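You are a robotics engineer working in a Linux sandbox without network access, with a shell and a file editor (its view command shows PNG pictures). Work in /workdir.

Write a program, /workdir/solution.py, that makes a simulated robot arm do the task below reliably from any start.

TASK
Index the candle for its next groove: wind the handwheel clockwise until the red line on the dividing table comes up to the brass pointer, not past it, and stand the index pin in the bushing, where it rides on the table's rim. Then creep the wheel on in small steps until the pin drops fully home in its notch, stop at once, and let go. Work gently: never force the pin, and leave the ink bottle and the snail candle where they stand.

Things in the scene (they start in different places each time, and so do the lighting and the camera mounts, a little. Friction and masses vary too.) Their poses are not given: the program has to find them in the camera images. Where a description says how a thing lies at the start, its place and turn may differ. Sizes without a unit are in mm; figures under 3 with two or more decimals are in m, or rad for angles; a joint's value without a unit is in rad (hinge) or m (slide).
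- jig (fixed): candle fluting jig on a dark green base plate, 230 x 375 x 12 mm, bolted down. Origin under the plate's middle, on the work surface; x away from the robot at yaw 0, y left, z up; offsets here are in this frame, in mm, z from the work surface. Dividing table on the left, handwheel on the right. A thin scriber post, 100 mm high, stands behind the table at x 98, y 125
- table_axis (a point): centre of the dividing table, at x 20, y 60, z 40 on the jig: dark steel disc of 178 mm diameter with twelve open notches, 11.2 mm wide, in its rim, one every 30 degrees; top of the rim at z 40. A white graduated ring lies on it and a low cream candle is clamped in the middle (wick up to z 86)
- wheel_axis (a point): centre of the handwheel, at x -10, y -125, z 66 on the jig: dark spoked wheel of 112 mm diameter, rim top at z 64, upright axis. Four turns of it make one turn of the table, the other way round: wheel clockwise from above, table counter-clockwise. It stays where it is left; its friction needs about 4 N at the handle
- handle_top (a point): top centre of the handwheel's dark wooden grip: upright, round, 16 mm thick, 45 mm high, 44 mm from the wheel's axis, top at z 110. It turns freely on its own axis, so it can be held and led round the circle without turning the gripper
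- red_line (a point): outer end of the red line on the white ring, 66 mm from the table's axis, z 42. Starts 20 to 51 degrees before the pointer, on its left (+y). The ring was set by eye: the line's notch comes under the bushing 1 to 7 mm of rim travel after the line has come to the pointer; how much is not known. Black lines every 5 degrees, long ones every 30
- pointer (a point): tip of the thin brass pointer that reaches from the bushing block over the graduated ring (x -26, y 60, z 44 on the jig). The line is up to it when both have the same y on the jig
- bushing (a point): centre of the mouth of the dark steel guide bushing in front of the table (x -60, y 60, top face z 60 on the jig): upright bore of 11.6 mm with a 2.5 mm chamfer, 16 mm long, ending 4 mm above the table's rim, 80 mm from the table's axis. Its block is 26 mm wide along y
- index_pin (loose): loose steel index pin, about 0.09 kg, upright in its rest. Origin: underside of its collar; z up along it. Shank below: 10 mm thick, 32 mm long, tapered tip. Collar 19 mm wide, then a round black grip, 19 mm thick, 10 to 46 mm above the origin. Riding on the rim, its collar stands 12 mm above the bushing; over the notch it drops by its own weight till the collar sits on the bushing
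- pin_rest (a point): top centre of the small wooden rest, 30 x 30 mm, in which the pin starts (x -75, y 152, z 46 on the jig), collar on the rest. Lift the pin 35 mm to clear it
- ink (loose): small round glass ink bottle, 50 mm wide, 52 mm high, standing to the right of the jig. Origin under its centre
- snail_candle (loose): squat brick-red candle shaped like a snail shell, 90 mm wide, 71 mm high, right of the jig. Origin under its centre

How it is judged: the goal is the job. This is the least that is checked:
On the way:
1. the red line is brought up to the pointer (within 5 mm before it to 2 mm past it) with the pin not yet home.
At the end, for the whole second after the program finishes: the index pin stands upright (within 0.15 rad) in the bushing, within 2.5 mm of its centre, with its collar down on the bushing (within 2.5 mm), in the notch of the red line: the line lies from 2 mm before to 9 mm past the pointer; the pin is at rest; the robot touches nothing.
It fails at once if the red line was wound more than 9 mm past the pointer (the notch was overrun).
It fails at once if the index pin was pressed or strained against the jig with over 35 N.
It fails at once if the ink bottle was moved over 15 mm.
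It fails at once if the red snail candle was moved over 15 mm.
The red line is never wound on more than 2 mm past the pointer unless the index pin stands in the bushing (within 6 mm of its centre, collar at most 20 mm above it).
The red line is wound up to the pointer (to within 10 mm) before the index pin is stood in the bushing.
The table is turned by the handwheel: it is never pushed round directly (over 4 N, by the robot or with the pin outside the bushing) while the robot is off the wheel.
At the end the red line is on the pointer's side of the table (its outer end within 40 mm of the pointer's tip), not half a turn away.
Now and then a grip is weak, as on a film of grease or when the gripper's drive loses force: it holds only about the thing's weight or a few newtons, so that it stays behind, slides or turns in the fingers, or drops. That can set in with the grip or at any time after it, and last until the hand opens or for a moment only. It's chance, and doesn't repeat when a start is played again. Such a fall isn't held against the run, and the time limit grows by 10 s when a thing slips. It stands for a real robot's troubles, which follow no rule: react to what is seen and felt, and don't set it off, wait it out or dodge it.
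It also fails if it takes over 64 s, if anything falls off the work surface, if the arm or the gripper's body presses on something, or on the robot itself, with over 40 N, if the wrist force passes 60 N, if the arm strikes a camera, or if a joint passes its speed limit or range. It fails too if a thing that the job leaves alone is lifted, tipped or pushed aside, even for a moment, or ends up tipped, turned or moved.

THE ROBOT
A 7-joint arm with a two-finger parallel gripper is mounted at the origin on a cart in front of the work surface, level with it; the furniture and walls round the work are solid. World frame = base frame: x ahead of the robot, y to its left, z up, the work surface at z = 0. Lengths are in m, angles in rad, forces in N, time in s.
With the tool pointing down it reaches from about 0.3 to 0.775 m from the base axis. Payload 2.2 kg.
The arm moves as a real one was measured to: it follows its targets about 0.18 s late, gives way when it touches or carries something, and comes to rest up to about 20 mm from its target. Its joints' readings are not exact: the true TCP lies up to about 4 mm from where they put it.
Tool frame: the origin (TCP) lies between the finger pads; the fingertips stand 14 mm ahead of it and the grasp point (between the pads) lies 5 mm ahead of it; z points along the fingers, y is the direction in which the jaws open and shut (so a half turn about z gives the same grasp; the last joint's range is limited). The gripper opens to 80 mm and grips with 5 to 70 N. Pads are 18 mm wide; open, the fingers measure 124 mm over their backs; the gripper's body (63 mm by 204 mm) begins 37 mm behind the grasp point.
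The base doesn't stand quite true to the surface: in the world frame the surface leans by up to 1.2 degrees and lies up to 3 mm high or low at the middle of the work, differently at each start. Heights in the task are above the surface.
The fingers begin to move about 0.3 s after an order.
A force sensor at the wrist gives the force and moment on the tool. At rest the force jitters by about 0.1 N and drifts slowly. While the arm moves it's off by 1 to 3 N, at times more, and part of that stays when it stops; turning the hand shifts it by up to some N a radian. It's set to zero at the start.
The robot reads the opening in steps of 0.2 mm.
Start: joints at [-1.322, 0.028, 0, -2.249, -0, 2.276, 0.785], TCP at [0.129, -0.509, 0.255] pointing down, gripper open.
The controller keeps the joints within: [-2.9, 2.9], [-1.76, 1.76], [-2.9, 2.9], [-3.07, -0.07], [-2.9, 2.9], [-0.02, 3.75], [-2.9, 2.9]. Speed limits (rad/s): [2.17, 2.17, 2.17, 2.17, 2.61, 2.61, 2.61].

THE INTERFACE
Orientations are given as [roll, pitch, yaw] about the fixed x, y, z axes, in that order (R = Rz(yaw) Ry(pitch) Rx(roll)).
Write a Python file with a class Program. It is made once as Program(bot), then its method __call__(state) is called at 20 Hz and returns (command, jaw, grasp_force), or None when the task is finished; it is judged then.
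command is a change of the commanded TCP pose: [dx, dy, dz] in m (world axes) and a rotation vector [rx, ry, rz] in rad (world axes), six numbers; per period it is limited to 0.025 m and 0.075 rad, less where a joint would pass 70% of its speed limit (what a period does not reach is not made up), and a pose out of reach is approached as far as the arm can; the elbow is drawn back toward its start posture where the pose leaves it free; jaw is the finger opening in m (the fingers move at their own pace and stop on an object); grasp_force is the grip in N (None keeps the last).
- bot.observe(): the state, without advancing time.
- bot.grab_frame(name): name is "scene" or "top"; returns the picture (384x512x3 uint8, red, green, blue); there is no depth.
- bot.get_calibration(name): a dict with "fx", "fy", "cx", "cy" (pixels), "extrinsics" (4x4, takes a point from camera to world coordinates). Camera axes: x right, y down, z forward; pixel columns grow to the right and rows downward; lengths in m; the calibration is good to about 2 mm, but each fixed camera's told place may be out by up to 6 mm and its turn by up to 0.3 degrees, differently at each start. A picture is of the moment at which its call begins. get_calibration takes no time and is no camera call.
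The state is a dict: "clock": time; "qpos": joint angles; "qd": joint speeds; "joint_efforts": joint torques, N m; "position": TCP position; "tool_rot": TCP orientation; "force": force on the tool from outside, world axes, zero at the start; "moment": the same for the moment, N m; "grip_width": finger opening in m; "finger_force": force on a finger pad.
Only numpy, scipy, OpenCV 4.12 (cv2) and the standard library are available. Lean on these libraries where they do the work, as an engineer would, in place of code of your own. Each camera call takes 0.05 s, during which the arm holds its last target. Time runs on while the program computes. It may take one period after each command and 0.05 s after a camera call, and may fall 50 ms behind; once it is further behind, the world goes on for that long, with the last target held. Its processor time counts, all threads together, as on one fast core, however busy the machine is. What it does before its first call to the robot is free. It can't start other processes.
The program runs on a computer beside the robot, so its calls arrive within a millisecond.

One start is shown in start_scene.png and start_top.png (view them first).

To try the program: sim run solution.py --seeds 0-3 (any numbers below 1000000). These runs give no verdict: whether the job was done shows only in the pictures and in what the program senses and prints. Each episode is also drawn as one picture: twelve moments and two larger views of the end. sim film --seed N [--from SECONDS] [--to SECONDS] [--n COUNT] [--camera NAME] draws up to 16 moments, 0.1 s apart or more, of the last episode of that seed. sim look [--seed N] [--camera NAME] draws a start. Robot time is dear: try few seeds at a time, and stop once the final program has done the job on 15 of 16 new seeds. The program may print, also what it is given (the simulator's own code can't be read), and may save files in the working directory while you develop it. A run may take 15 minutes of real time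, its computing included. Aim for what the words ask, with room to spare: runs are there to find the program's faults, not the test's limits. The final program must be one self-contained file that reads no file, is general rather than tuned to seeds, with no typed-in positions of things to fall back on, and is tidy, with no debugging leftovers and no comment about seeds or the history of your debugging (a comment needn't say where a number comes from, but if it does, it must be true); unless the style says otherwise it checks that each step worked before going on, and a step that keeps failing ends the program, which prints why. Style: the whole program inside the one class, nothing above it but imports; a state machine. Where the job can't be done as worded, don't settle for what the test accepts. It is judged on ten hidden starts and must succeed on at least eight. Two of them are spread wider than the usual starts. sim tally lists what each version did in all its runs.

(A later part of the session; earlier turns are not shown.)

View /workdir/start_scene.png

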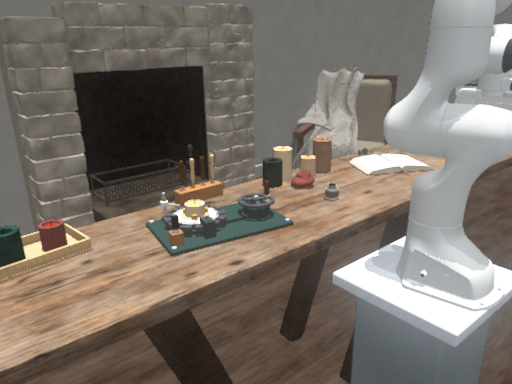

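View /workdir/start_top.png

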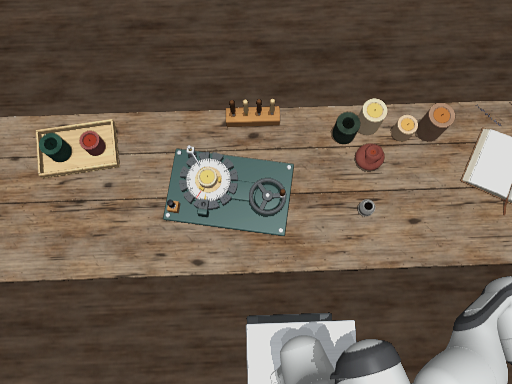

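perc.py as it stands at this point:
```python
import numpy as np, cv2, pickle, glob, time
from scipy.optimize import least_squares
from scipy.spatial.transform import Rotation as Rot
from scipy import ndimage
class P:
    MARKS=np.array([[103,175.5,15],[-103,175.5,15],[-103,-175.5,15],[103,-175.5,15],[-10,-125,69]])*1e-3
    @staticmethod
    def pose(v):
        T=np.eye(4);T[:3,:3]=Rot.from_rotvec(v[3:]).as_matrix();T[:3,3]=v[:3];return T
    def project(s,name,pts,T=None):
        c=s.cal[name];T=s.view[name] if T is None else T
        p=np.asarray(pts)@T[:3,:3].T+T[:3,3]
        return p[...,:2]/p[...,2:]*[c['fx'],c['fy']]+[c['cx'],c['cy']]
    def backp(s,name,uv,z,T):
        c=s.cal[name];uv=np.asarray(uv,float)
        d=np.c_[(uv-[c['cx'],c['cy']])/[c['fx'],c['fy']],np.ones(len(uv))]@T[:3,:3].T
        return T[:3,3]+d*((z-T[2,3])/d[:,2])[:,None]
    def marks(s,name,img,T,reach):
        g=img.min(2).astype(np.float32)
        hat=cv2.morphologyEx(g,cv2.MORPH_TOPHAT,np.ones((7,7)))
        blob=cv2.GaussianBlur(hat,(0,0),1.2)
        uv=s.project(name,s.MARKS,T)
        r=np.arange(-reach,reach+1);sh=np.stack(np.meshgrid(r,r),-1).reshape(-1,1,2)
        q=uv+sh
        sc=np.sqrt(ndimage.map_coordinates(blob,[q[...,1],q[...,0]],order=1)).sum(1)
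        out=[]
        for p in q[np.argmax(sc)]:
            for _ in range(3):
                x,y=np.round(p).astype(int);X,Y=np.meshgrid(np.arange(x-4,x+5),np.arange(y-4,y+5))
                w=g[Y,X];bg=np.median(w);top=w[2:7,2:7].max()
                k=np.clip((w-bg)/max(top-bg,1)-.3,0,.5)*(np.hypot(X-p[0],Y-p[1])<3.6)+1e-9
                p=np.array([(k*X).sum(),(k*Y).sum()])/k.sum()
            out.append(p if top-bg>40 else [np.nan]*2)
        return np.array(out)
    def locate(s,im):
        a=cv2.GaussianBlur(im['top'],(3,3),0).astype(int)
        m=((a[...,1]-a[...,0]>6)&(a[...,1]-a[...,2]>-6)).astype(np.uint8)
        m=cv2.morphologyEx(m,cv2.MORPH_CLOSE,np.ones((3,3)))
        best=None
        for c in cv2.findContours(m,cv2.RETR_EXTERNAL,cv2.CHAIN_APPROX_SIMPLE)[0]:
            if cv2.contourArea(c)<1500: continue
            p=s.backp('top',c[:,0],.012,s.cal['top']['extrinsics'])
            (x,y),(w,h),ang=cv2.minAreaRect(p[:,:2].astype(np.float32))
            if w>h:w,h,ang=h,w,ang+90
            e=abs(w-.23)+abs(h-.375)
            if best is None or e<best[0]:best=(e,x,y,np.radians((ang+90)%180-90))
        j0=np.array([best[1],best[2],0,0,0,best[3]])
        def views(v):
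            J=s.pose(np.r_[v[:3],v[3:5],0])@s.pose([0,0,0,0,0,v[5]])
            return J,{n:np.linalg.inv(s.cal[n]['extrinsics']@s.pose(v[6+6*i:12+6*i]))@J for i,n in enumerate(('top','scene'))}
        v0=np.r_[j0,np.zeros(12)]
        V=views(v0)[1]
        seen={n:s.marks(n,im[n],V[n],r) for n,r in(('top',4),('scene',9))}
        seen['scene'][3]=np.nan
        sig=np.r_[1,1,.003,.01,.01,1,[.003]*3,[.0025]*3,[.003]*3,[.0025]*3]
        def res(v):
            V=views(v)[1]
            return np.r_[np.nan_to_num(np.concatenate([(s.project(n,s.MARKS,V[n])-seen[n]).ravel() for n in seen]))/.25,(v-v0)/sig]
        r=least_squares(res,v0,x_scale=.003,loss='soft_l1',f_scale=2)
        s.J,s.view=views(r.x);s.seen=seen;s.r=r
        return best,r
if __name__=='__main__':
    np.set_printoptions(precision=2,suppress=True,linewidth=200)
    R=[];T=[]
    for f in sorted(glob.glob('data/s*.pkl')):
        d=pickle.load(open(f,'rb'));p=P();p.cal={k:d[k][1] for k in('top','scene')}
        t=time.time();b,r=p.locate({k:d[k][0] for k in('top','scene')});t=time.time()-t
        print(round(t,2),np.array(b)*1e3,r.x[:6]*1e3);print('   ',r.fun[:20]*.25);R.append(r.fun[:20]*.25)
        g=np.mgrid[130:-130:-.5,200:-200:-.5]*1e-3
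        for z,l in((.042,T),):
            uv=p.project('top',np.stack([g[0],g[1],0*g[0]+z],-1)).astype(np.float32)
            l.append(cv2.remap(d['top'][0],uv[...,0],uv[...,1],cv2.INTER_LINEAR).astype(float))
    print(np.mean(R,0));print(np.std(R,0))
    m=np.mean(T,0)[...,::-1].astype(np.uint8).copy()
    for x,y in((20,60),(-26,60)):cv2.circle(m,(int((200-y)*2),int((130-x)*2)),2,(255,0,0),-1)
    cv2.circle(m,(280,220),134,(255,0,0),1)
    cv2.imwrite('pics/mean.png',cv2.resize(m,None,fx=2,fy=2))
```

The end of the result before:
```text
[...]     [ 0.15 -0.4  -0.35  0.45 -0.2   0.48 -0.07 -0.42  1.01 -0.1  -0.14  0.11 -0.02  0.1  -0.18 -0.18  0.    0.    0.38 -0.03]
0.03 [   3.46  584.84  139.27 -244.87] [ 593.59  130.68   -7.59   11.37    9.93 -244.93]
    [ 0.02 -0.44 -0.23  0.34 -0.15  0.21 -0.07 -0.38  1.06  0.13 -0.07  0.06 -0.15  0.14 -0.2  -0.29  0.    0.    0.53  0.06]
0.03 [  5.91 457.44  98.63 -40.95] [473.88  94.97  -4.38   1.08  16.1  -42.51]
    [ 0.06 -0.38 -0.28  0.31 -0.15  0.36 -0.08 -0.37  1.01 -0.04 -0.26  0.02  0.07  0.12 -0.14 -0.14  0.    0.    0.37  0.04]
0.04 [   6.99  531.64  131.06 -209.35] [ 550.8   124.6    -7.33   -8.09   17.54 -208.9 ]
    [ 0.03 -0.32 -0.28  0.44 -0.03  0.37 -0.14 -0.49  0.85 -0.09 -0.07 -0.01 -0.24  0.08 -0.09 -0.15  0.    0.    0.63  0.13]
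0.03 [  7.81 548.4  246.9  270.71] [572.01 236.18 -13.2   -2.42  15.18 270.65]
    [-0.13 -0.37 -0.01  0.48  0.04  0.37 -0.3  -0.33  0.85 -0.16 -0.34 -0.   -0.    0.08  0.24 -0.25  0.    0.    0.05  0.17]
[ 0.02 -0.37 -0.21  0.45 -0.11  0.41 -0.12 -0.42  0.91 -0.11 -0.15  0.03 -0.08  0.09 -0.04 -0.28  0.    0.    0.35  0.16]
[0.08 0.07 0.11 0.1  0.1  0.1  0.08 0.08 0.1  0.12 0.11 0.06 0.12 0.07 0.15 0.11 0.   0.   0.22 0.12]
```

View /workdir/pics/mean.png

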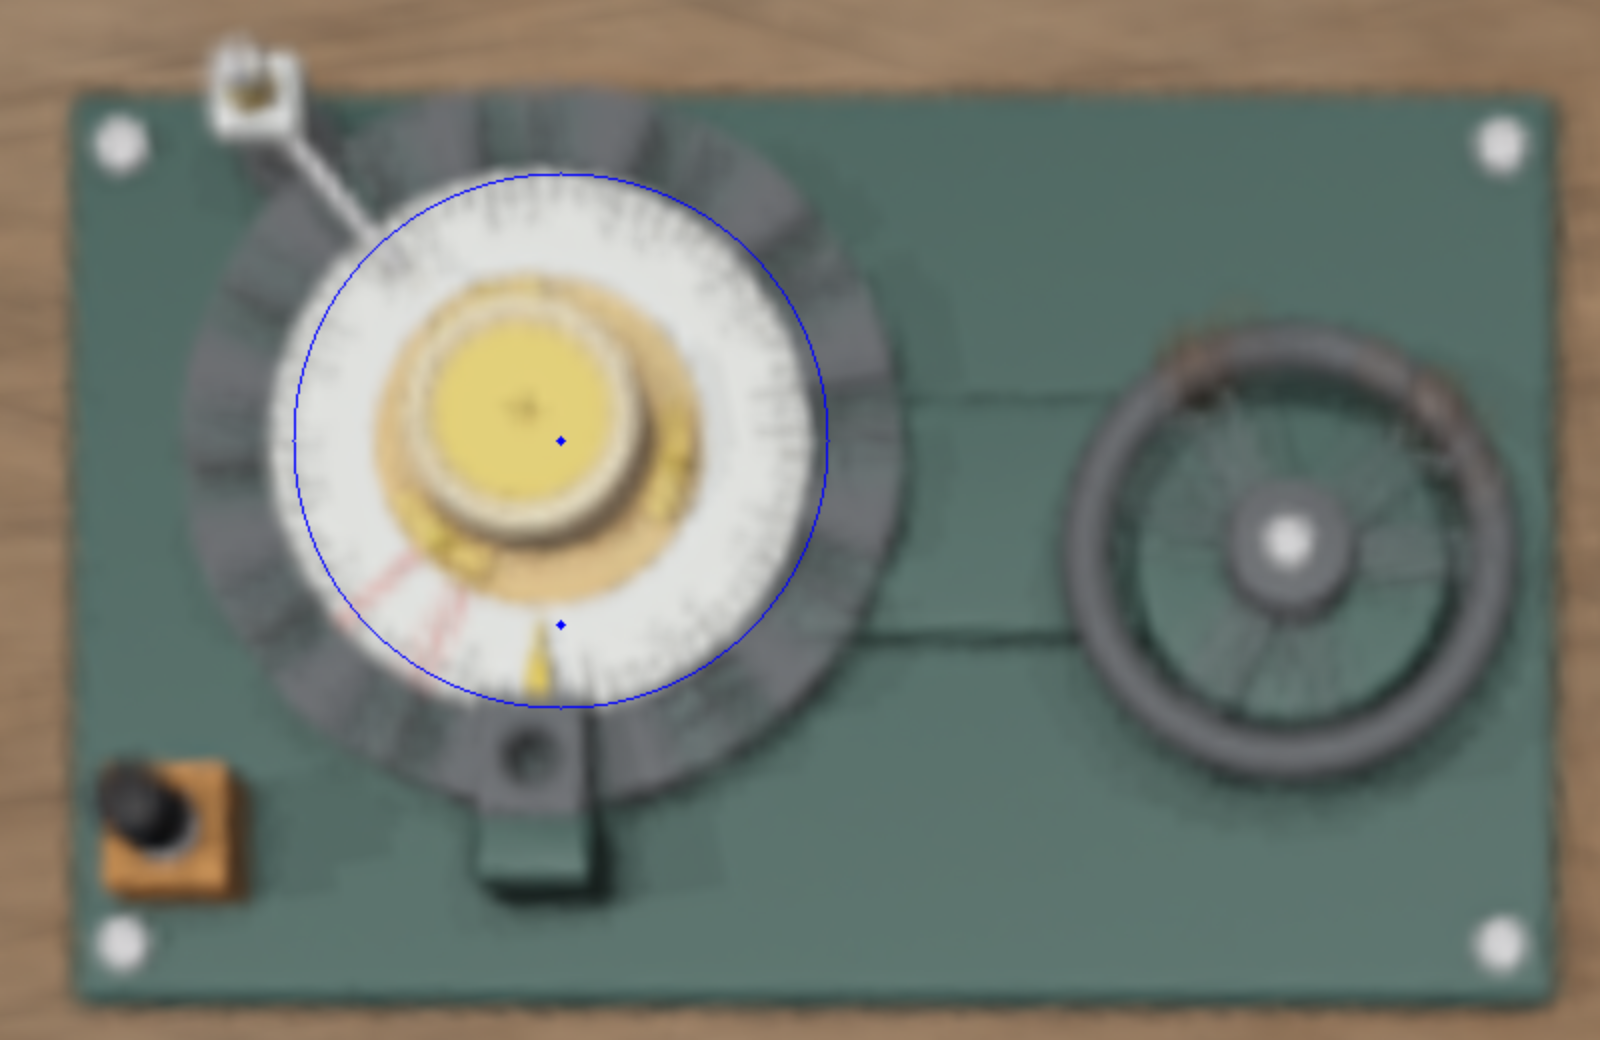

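```bash
cd /workdir; cat > cal.py <<'E'
from perc import *
np.set_printoptions(precision=2,suppress=True,linewidth=200)
D=[]
for f in sorted(glob.glob('data/s*.pkl')):
    d=pickle.load(open(f,'rb'));p=P();p.cal={k:d[k][1] for k in('top','scene')}
    b,r=p.locate({k:d[k][0] for k in('top','scene')})
    # ring edge
    a=np.radians(np.arange(0,360,2.));rr=np.arange(.055,.08,.00025)
    g=d['top'][0].min(2).astype(float);c=np.array([.02,.065])
    for it in range(2):
        pts=np.stack([c[0]+rr[None]*np.cos(a)[:,None],c[1]+rr[None]*np.sin(a)[:,None],.042+0*a[:,None]*rr],-1)
        uv=p.project('top',pts);v=ndimage.map_coordinates(g,[uv[...,1],uv[...,0]],order=1)
        th=(np.percentile(v,85)+np.median(v[:,-10:]))/2
        e=np.array([rr[np.nonzero(x>th)[0][-1]] if (x>th).any() else .05 for x in v])
        q=least_squares(lambda x:(x[0]*np.cos(a)+x[1]*np.sin(a)+x[2]-e)*1e3,[0,0,.067],loss='cauchy',f_scale=.7).x;c=c+q[:2]
    p.ring=p.project('top',np.r_[c,.042]);print(c*1e3,q[2]*1e3);p.d=d
    D.append(p)
def views(s,v):
    J=s.pose(np.r_[v[:3],v[3:5],0])@s.pose([0,0,0,0,0,v[5]])
    return {n:np.linalg.inv(s.cal[n]['extrinsics']@s.pose(v[6+6*i:12+6*i]))@J for i,n in enumerate(('top','scene'))}
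sig=np.r_[1,1,.002,.01,.01,1,[.003]*3,[.0025]*3,[.003]*3,[.0025]*3]
def res(x):
    a,b,x0,y0,z,hz=x[:6]*1e-3;M=np.array([[a+x0,b+y0,z],[-a+x0,b+y0,z],[-a+x0,-b+y0,z],[a+x0,-b+y0,z],[-.01,-.125,hz]]);o=[]
    for i,p in enumerate(D):
        v=x[6+18*i:24+18*i]*1e-3;V=views(p,v)
        o+=[np.nan_to_num(np.concatenate([(p.project(n,M,V[n])-p.seen[n]).ravel() for n in p.seen]))/.15,(p.project('top',[.02,.06,.042],V['top'])-p.ring)/.1,v/sig]
    return np.concatenate(o)
r=least_squares(res,np.r_[103,175,0,0,15,69,np.concatenate([p.r.x for p in D])*1e3])
print(r.x[:6]);print(r.x[6:].reshape(-1,18));F=r.fun.reshape(9,-1)[:,:22];print(F.mean(0)*.15,F.std(0)*.15)
T=[];S=[]
for i,p in enumerate(D):
    p.view=views(p,r.x[6+18*i:24+18*i]*1e-3)
    g=np.mgrid[130:-130:-.5,200:-200:-.5]*1e-3
    uv=p.project('top',np.stack([g[0],g[1],0*g[0]+.046],-1)).astype(np.float32)
    T.append(cv2.remap(p.d['top'][0],uv[...,0],uv[...,1],cv2.INTER_LINEAR).astype(float))
m=np.mean(T,0)[...,::-1].astype(np.uint8).copy()
for x,y in((20,60),(-26,60),(-60,167),(-90,167),(-90,137),(-60,137),(-60,60)):cv2.circle(m,(int((200-y)*2),int((130-x)*2)),2,(255,0,0),-1)
cv2.circle(m,(280,220),134,(255,0,0),1)
cv2.imwrite('pics/mean.png',cv2.resize(m,None,fx=2,fy=2))
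E
python3 cal.py
```

View /workdir/pics/mean.png

```text
[19.8  65.42] 66.89250195770732
[19.94 65.14] 66.74164342752115
[19.91 65.06] 66.84972286207463
[19.75 65.25] 66.7899613893146
[19.49 65.29] 66.91640604815248
[19.59 65.33] 66.96731903387533
[19.69 65.61] 66.58452427466273
[19.87 65.21] 66.59372038331236
[19.48 65.91] 66.88201671502132
[ 99.99 173.04   0.03  -4.9   16.66  71.81]
[[ 467.85  226.28   -0.33    1.42  -20.34   70.02   -2.08    0.14   -0.26    0.63   -2.18    1.11    1.51   -0.93    1.21   -0.61    0.76   -1.77]
 [ 511.82  328.37    0.46   14.49    1.2   -93.6    -0.49   -0.61   -1.53    0.33   -0.49   -2.45    0.59    2.5     0.88   -1.57    2.84    0.59]
 [ 531.19  273.48    0.21   17.02   -5.24 -199.19   -0.71    2.39    2.2    -2.36   -0.37   -0.6    -0.53   -2.69    1.11    2.42    0.28   -0.54]
 [ 508.26  285.33    0.84   -3.46    3.39  182.27   -0.77   -0.37    0.09    0.8    -0.36   -0.76    0.82    1.78    0.69   -2.09    1.22    0.58]
 [ 469.5   276.29    0.83   17.45   -9.49 -124.52   -0.26    1.94    1.01   -2.66   -0.2     0.92   -0.8     0.04    1.58    0.98   -1.32   -1.31]
 [ 579.99  142.38    0.7    13.16    3.26 -243.93    1.37    2.67    0.97   -2.41    0.26   -0.37   -2.57   -0.21    0.98    1.26   -1.19   -1.32]
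 [ 459.71  107.95    2.59    4.19   11.24  -41.79   -1.39   -0.47    2.68    0.36   -1.91    1.2     1.73    3.      1.29   -1.21    0.51   -0.45]
 [ 536.68  135.79   -0.42   -4.95   11.3  -207.4     0.09   -1.08   -2.72    1.13   -0.24   -2.45    0.17    1.99    0.23   -1.62    2.19    1.64]
 [ 554.2   246.58   -1.49    1.82   11.18  272.07    2.47   -1.64   -0.76    2.57    1.81   -0.79   -1.07   -1.28   -3.3     1.25    0.11   -0.  ]]
[-0.   -0.   -0.01  0.01  0.01 -0.03 -0.03 -0.01  0.    0.04  0.05 -0.01 -0.02  0.02  0.03 -0.    0.    0.   -0.05 -0.01  0.02  0.01] [0.04 0.05 0.06 0.05 0.07 0.06 0.03 0.06 0.06 0.07 0.04 0.05 0.05 0.04 0.13 0.08 0.   0.   0.12 0.13 0.05 0.06]
```

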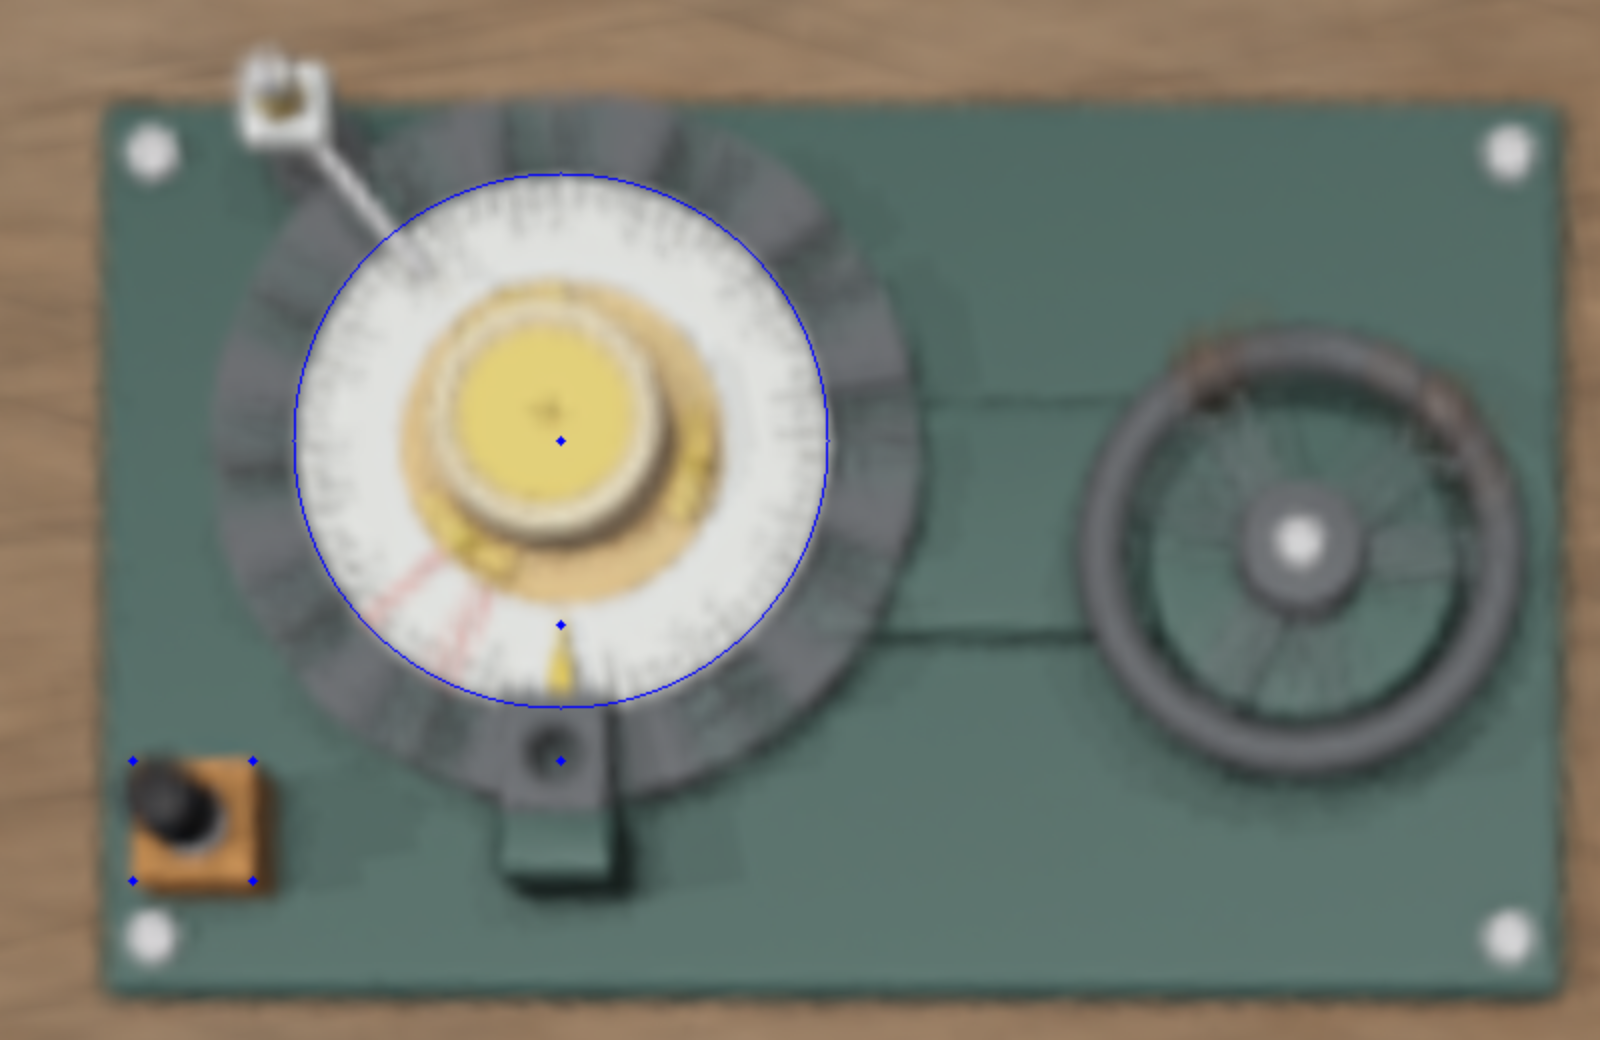

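```bash
cd /workdir; python3 - <<'E'
s=open('perc.py').read()
s=s.replace("[[103,175.5,15],[-103,175.5,15],[-103,-175.5,15],[103,-175.5,15],[-10,-125,69]]","[[100,168,16.5],[-100,168,16.5],[-100,-178,16.5],[100,-178,16.5],[-10,-125,72]]").replace("/.25,(v-v0)","/.12,(v-v0)").replace("[1,1,.003,.01,.01","[1,1,.003,.012,.012")
s=s[:s.index("if __name__")]
s+='''
    def polar(s,img,c,r0,r1):
        uv=s.project('top',c);X,Y=np.meshgrid(np.arange(-34,35)+int(uv[0]),np.arange(-34,35)+int(uv[1]))
        p=s.backp('top',np.c_[X.ravel(),Y.ravel()],c[2],np.linalg.inv(s.view['top']))-c
        r=np.hypot(p[:,0],p[:,1]);k=(r>r0)&(r<r1)
        return r[k],np.arctan2(p[k,1],p[k,0]),img[Y.ravel()[k],X.ravel()[k]].astype(float)
    def line(s,img):
        r,a,c=s.polar(img,np.array([.02,.06,.042]),.046,.064)
        red=np.clip((c[:,0]-c[:,1])-np.abs(c[:,1]-c[:,2])-10,0,None)
        t=np.radians(np.arange(-65,12,.1))
        d=r*((a-t[:,None])%(2*np.pi)-np.pi)
        sc=np.exp(-.5*(d/.002)**2)@red
        t0=t[np.argmax(sc)]
        r,a,c=s.polar(img,np.array([.02,.06,.042]),.049,.059)
        t=t0+np.radians(np.arange(-3,3,.05))
        d=r*((a-t[:,None]+np.pi/12)%(np.pi/6)-np.pi/12)
        g=c[:,1];dark=np.clip(np.percentile(g,70)-g,0,None)
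        ok=(np.abs(a%(2*np.pi)-np.pi)>.12)&(np.abs(a-.69)>.15)
        k=np.exp(-.5*(d[:,ok]/.0013)**2);k-=k.mean(1,keepdims=True)
        s2=k@dark[ok]/np.linalg.norm(k,axis=1)/np.linalg.norm(dark[ok]-dark[ok].mean())
        r,a,c=s.polar(img,np.array([.02,.06,.04]),.073,.085)
        g=c[:,1]-c[:,0]-0*c[:,2];ok=(np.abs(a%(2*np.pi)-np.pi)>.3)&(np.abs(a-.69)>.25)
        g=g/c.sum(1);n=-np.angle(((g-g[ok].mean())*np.exp(-12j*a))[ok].sum())/12
        return np.degrees(t0),sc.max(),np.degrees(t[np.argmax(s2)]),s2.max(),((t0-n+np.pi/12)%(np.pi/6)-np.pi/12)*80
    def handle(s,img):
        t=np.radians(np.arange(0,360,.5));f=img.astype(np.float32);br=(f[...,0]-f[...,1])/(f.sum(2)+30)
        z=np.array([.08,.09,.1,.108])
        uv=s.project('top',np.stack([-.01+.044*np.cos(t)[:,None]+0*z,-.125+.044*np.sin(t)[:,None]+0*z,z+0*t[:,None]],-1))
        sc=ndimage.map_coordinates(cv2.GaussianBlur(br,(0,0),1.3),[uv[...,1],uv[...,0]],order=1).mean(1)
        t0=t[np.argmax(sc)]
        r,a,c=s.polar(img,np.array([-.01,-.125,.061]),.02,.036)
        g=(c[:,0]-c[:,1])/c.sum(1);g-=g.mean()
        tt=t0+np.radians(np.arange(-15,15,.25))
        d=r*np.sin((a-tt[:,None]+np.pi/3)%(2*np.pi/3)-np.pi/3)
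        k=np.clip((.0075-np.abs(d))/.003,0,1);k-=k.mean(1,keepdims=True)
        s2=k@g/np.linalg.norm(k,axis=1)/np.linalg.norm(g)
        return np.degrees(t0),sc.max(),np.median(sc),np.degrees(tt[np.argmax(s2)]),s2.max()
if __name__=='__main__':
    np.set_printoptions(precision=2,suppress=True,linewidth=200)
    for f in sorted(glob.glob('data/s*.pkl')):
        d=pickle.load(open(f,'rb'));p=P();p.cal={k:d[k][1] for k in('top','scene')}
        b,r=p.locate({k:d[k][0] for k in('top','scene')})
        l=p.line(d['top'][0]);h=p.handle(d['top'][0])
        print(r.x[:6]*1e3,np.array(l),np.array(h),round((h[3]+4*l[2])%360,1))
    print(np.sqrt(np.diag(np.linalg.inv(r.jac.T@r.jac)))[:6]*1e3)
'''
open('perc.py','w').write(s)
E
python3 perc.py
```

```text
[468.14 226.45  -0.37   1.93 -21.14  70.14] [-28.8  370.56 -28.75   0.74   5.4 ] [309.     0.13  -0.02 310.25   0.93] 195.2
[511.35 328.42   0.5   16.4    1.45 -93.1 ] [-32.8  456.55 -32.3    0.71   4.18] [321.5    0.14  -0.02 322.5    0.94] 193.3
[ 530.92  273.76    0.61   18.04   -5.28 -198.94] [-48.8  254.21 -48.15   0.49   4.68] [28.5   0.13 -0.03 28.    0.93] 195.4
[508.15 285.36   1.36  -2.87   3.83 182.2 ] [-28.4  406.62 -28.3    0.74   4.68] [305.     0.16  -0.03 306.75   0.91] 193.5
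[ 469.2   276.61    1.47   18.42   -9.73 -124.6 ] [-48.8  425.56 -48.95   0.73   5.54] [31.    0.14 -0.02 32.    0.94] 196.2
[ 579.61  142.88    1.33   13.84    3.74 -243.71] [-46.1  308.81 -45.75   0.68   4.4 ] [16.5   0.13 -0.03 16.25  0.94] 193.2
[459.58 108.23   4.57   4.44  11.49 -41.84] [-23.4  405.5  -23.4    0.7    3.45] [283.5    0.1   -0.01 282.75   0.95] 189.1
[ 536.1   135.9    -0.52   -4.19   11.66 -206.98] [-47.7  391.09 -47.8    0.76   6.23] [28.5   0.14 -0.04 28.5   0.94] 197.3
[554.09 246.56  -2.51   2.61  12.75 271.85] [-25.5  516.13 -25.5    0.68   3.74] [292.5    0.13  -0.04 292.     0.94] 190.0
[3.27 3.26 2.1  2.47 2.93 2.02]
```

```bash
cd /workdir; python3 - <<'E'
s=open('perc.py').read();s=s[:s.index("if __name__")]
s+='''
class Program(P):
    def __init__(s,bot):
        s.bot=bot;s.g=s.run();s.log=[];s.jaw=.05;s.f=20;s.ims=[];s.tag=''
    def __call__(s,st):
        s.st=st;s.p=st['position'];s.R=Rot.from_euler('xyz',st['tool_rot'])
        if not s.log: s.cmd=s.p.copy();s.ref=s.p.copy();s.yaw=st['tool_rot'][2];s.cR=s.R;s.b=np.zeros(3)
        try: next(s.g)
        except StopIteration:
            pickle.dump((s.log,s.ims,s.J,s.view),open('data/exp.pkl','wb'));return None
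        d=s.ref+s.b-s.cmd;s.cmd+=d
        R=Rot.from_euler('xyz',[np.pi,0,s.yaw]);w=(R*s.cR.inv()).as_rotvec();s.cR=R
        s.log.append(dict(st,ref=s.ref.copy(),cmd=s.cmd.copy(),yaw=s.yaw,jaw=s.jaw,tag=s.tag))
        return np.r_[d,w],s.jaw,s.f
    def move(s,p,yaw,T):
        p0,y0=s.ref.copy(),s.yaw;n=int(T*20)
        for i in range(1,n+1):
            u=(1-np.cos(np.pi*i/n))/2;s.ref=p0+(p-p0)*u;s.yaw=y0+(yaw-y0)*u;yield
    def wait(s,T,k=0):
        for i in range(int(T*20)):
            s.b+=k*(s.ref-s.p);yield
    def snap(s): s.ims.append((s.st['clock'],s.bot.grab_frame('top'),s.bot.grab_frame('scene')))
    def W(s,*p): return s.J[:3,:3]@p+s.J[:3,3]
    def run(s):
        s.cal={k:s.bot.get_calibration(k) for k in('top','scene')};im={k:s.bot.grab_frame(k) for k in s.cal}
        s.locate(im);L=np.radians(s.line(im['top'])[2]);h=np.radians(s.handle(im['top'])[3]);jy=s.r.x[5]
        h=(h+np.pi)%(2*np.pi)-np.pi
        H=lambda a,z:s.W(-.01+.044*np.cos(a),-.125+.044*np.sin(a),z)
        yield from s.move(H(h,.17),h+jy+np.pi/2,2.5)
        yield from s.wait(1)
        yield from s.wait(2,.1)
        for ax in (0,1):
          for i in range(8):
            s.ref[ax]+=.001*(1 if i<4 else -1);yield from s.wait(.4)
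        yield from s.move(H(h,.098),s.yaw,1)
        yield from s.wait(1.5,.1)
        s.jaw=0;yield from s.wait(1.5)
        u=np.array([np.cos(h+jy),np.sin(h+jy),0])
        for d in(.002,-.002,-.002,.002):
            s.ref+=d*u;yield from s.wait(.7)
        s.jaw=.05;yield from s.wait(1)
        yield from s.move(s.ref,s.yaw+np.pi/2,1.5)
        yield from s.wait(1,.1)
        s.jaw=0;yield from s.wait(1.5);s.snap()
        y0=s.yaw;n=100;A=4*L+.2
        for i in range(1,n+1):
            u=(1-np.cos(np.pi*i/n))/2;s.ref=H(h+A*u,.098);s.yaw=y0+A*u;yield
            if i%25==0:s.snap()
        yield from s.wait(1)
        s.snap()
        s.jaw=.05;yield from s.wait(1)
        yield from s.move(s.ref+[0,0,.06],s.yaw,1);s.snap()
        yield from s.move(s.W(-.075,.152,.16),jy+np.pi/2,2);yield from s.wait(.5);s.snap()
'''
open('exp.py','w').write(s)
E
sim run exp.py --seeds 0-0
cat > pl.py <<'E'
import pickle,numpy as np,cv2,sys
def plot(t,rows,fn,W=1700,H=190):
    out=[]
    for name,Y in rows:
        Y=np.asarray(Y,float).reshape(len(t),-1);im=np.full((H,W,3),255,np.uint8);lo,hi=np.nanmin(Y),np.nanmax(Y)+1e-9
        X=(t-t[0])/(t[-1]-t[0])*(W-60)+55
        for s in range(int(t[0])+1,int(t[-1])+1):
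            x=int((s-t[0])/(t[-1]-t[0])*(W-60)+55);cv2.line(im,(x,0),(x,H),(230,)*3);cv2.putText(im,str(s),(x,H-2),0,.35,(0,0,0))
        st=10**np.floor(np.log10((hi-lo)/2));st*=2 if (hi-lo)/st>10 else 1
        for v in np.arange(np.ceil(lo/st),hi/st)*st:
            y=int(H-12-(v-lo)/(hi-lo)*(H-24));cv2.line(im,(50,y),(W,y),(220,)*3);cv2.putText(im,'%.4g'%v,(0,y+3),0,.35,(0,0,0))
        for k in range(Y.shape[1]):
            cv2.polylines(im,[np.c_[X,H-12-(Y[:,k]-lo)/(hi-lo)*(H-24)].astype(np.int32)],0,[(0,0,255),(0,160,0),(255,0,0),(0,0,0)][k%4],1,16)
        cv2.putText(im,name,(60,12),0,.5,(0,0,0));cv2.line(im,(0,H-1),(W,H-1),0);out.append(im)
    cv2.imwrite(fn,np.vstack(out))
if __name__=='__main__':
    log,ims,J,V=pickle.load(open('data/exp.pkl','rb'));g=lambda k:np.array([l[k] for l in log]);t=g('clock')
    k=t>4
    re=g('tool_rot').copy();re[:,0]=re[:,0]%(2*np.pi)-np.pi;re[:,2]=(re[:,2]-g('yaw')+np.pi)%(2*np.pi)-np.pi
    plot(t[k],[('pos-ref',(g('position')-g('ref'))[k]*1e3),('cmd-ref',(g('cmd')-g('ref'))[k]*1e3),('F',g('force')[k]),('M',g('moment')[k]),('w, ff',np.c_[g('grip_width')*1e3,g('jaw')*1e3,g('finger_force')][k]),('rot',re[k,:2]*1e3)],'pics/pl.png')
    k=(t>5)&(t<14);p=g('position')[k];r=g('ref')[k]
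    plot(t[k],[('x',np.c_[p[:,0],r[:,0]]*1e3),('y',np.c_[p[:,1],r[:,1]]*1e3)],'pics/pl2.png')
    cv2.imwrite('pics/ims.png',np.vstack([np.hstack([cv2.resize(i[1][100:260,170:390,::-1],None,fx=2,fy=2) for i in ims[j:j+4]]) for j in(0,4)]+[np.hstack([cv2.resize(i[2][110:270,130:350,::-1],None,fx=2,fy=2) for i in ims[j:j+4]]) for j in(0,4)]))
E
python3 pl.py
```

View /workdir/pics/pl.png

View /workdir/pics/pl2.png

View /workdir/pics/ims.png

```text
seed 0: ran (36.4 s)
  peaks (forces smoothed over 0.04 s; joint_speed as a share of its limit): {'wrist_N': 9.39, 'joint_speed': 0.53}
seed 0 drawn, picture: /workdir/pics/film_20_0.png
1 run
```

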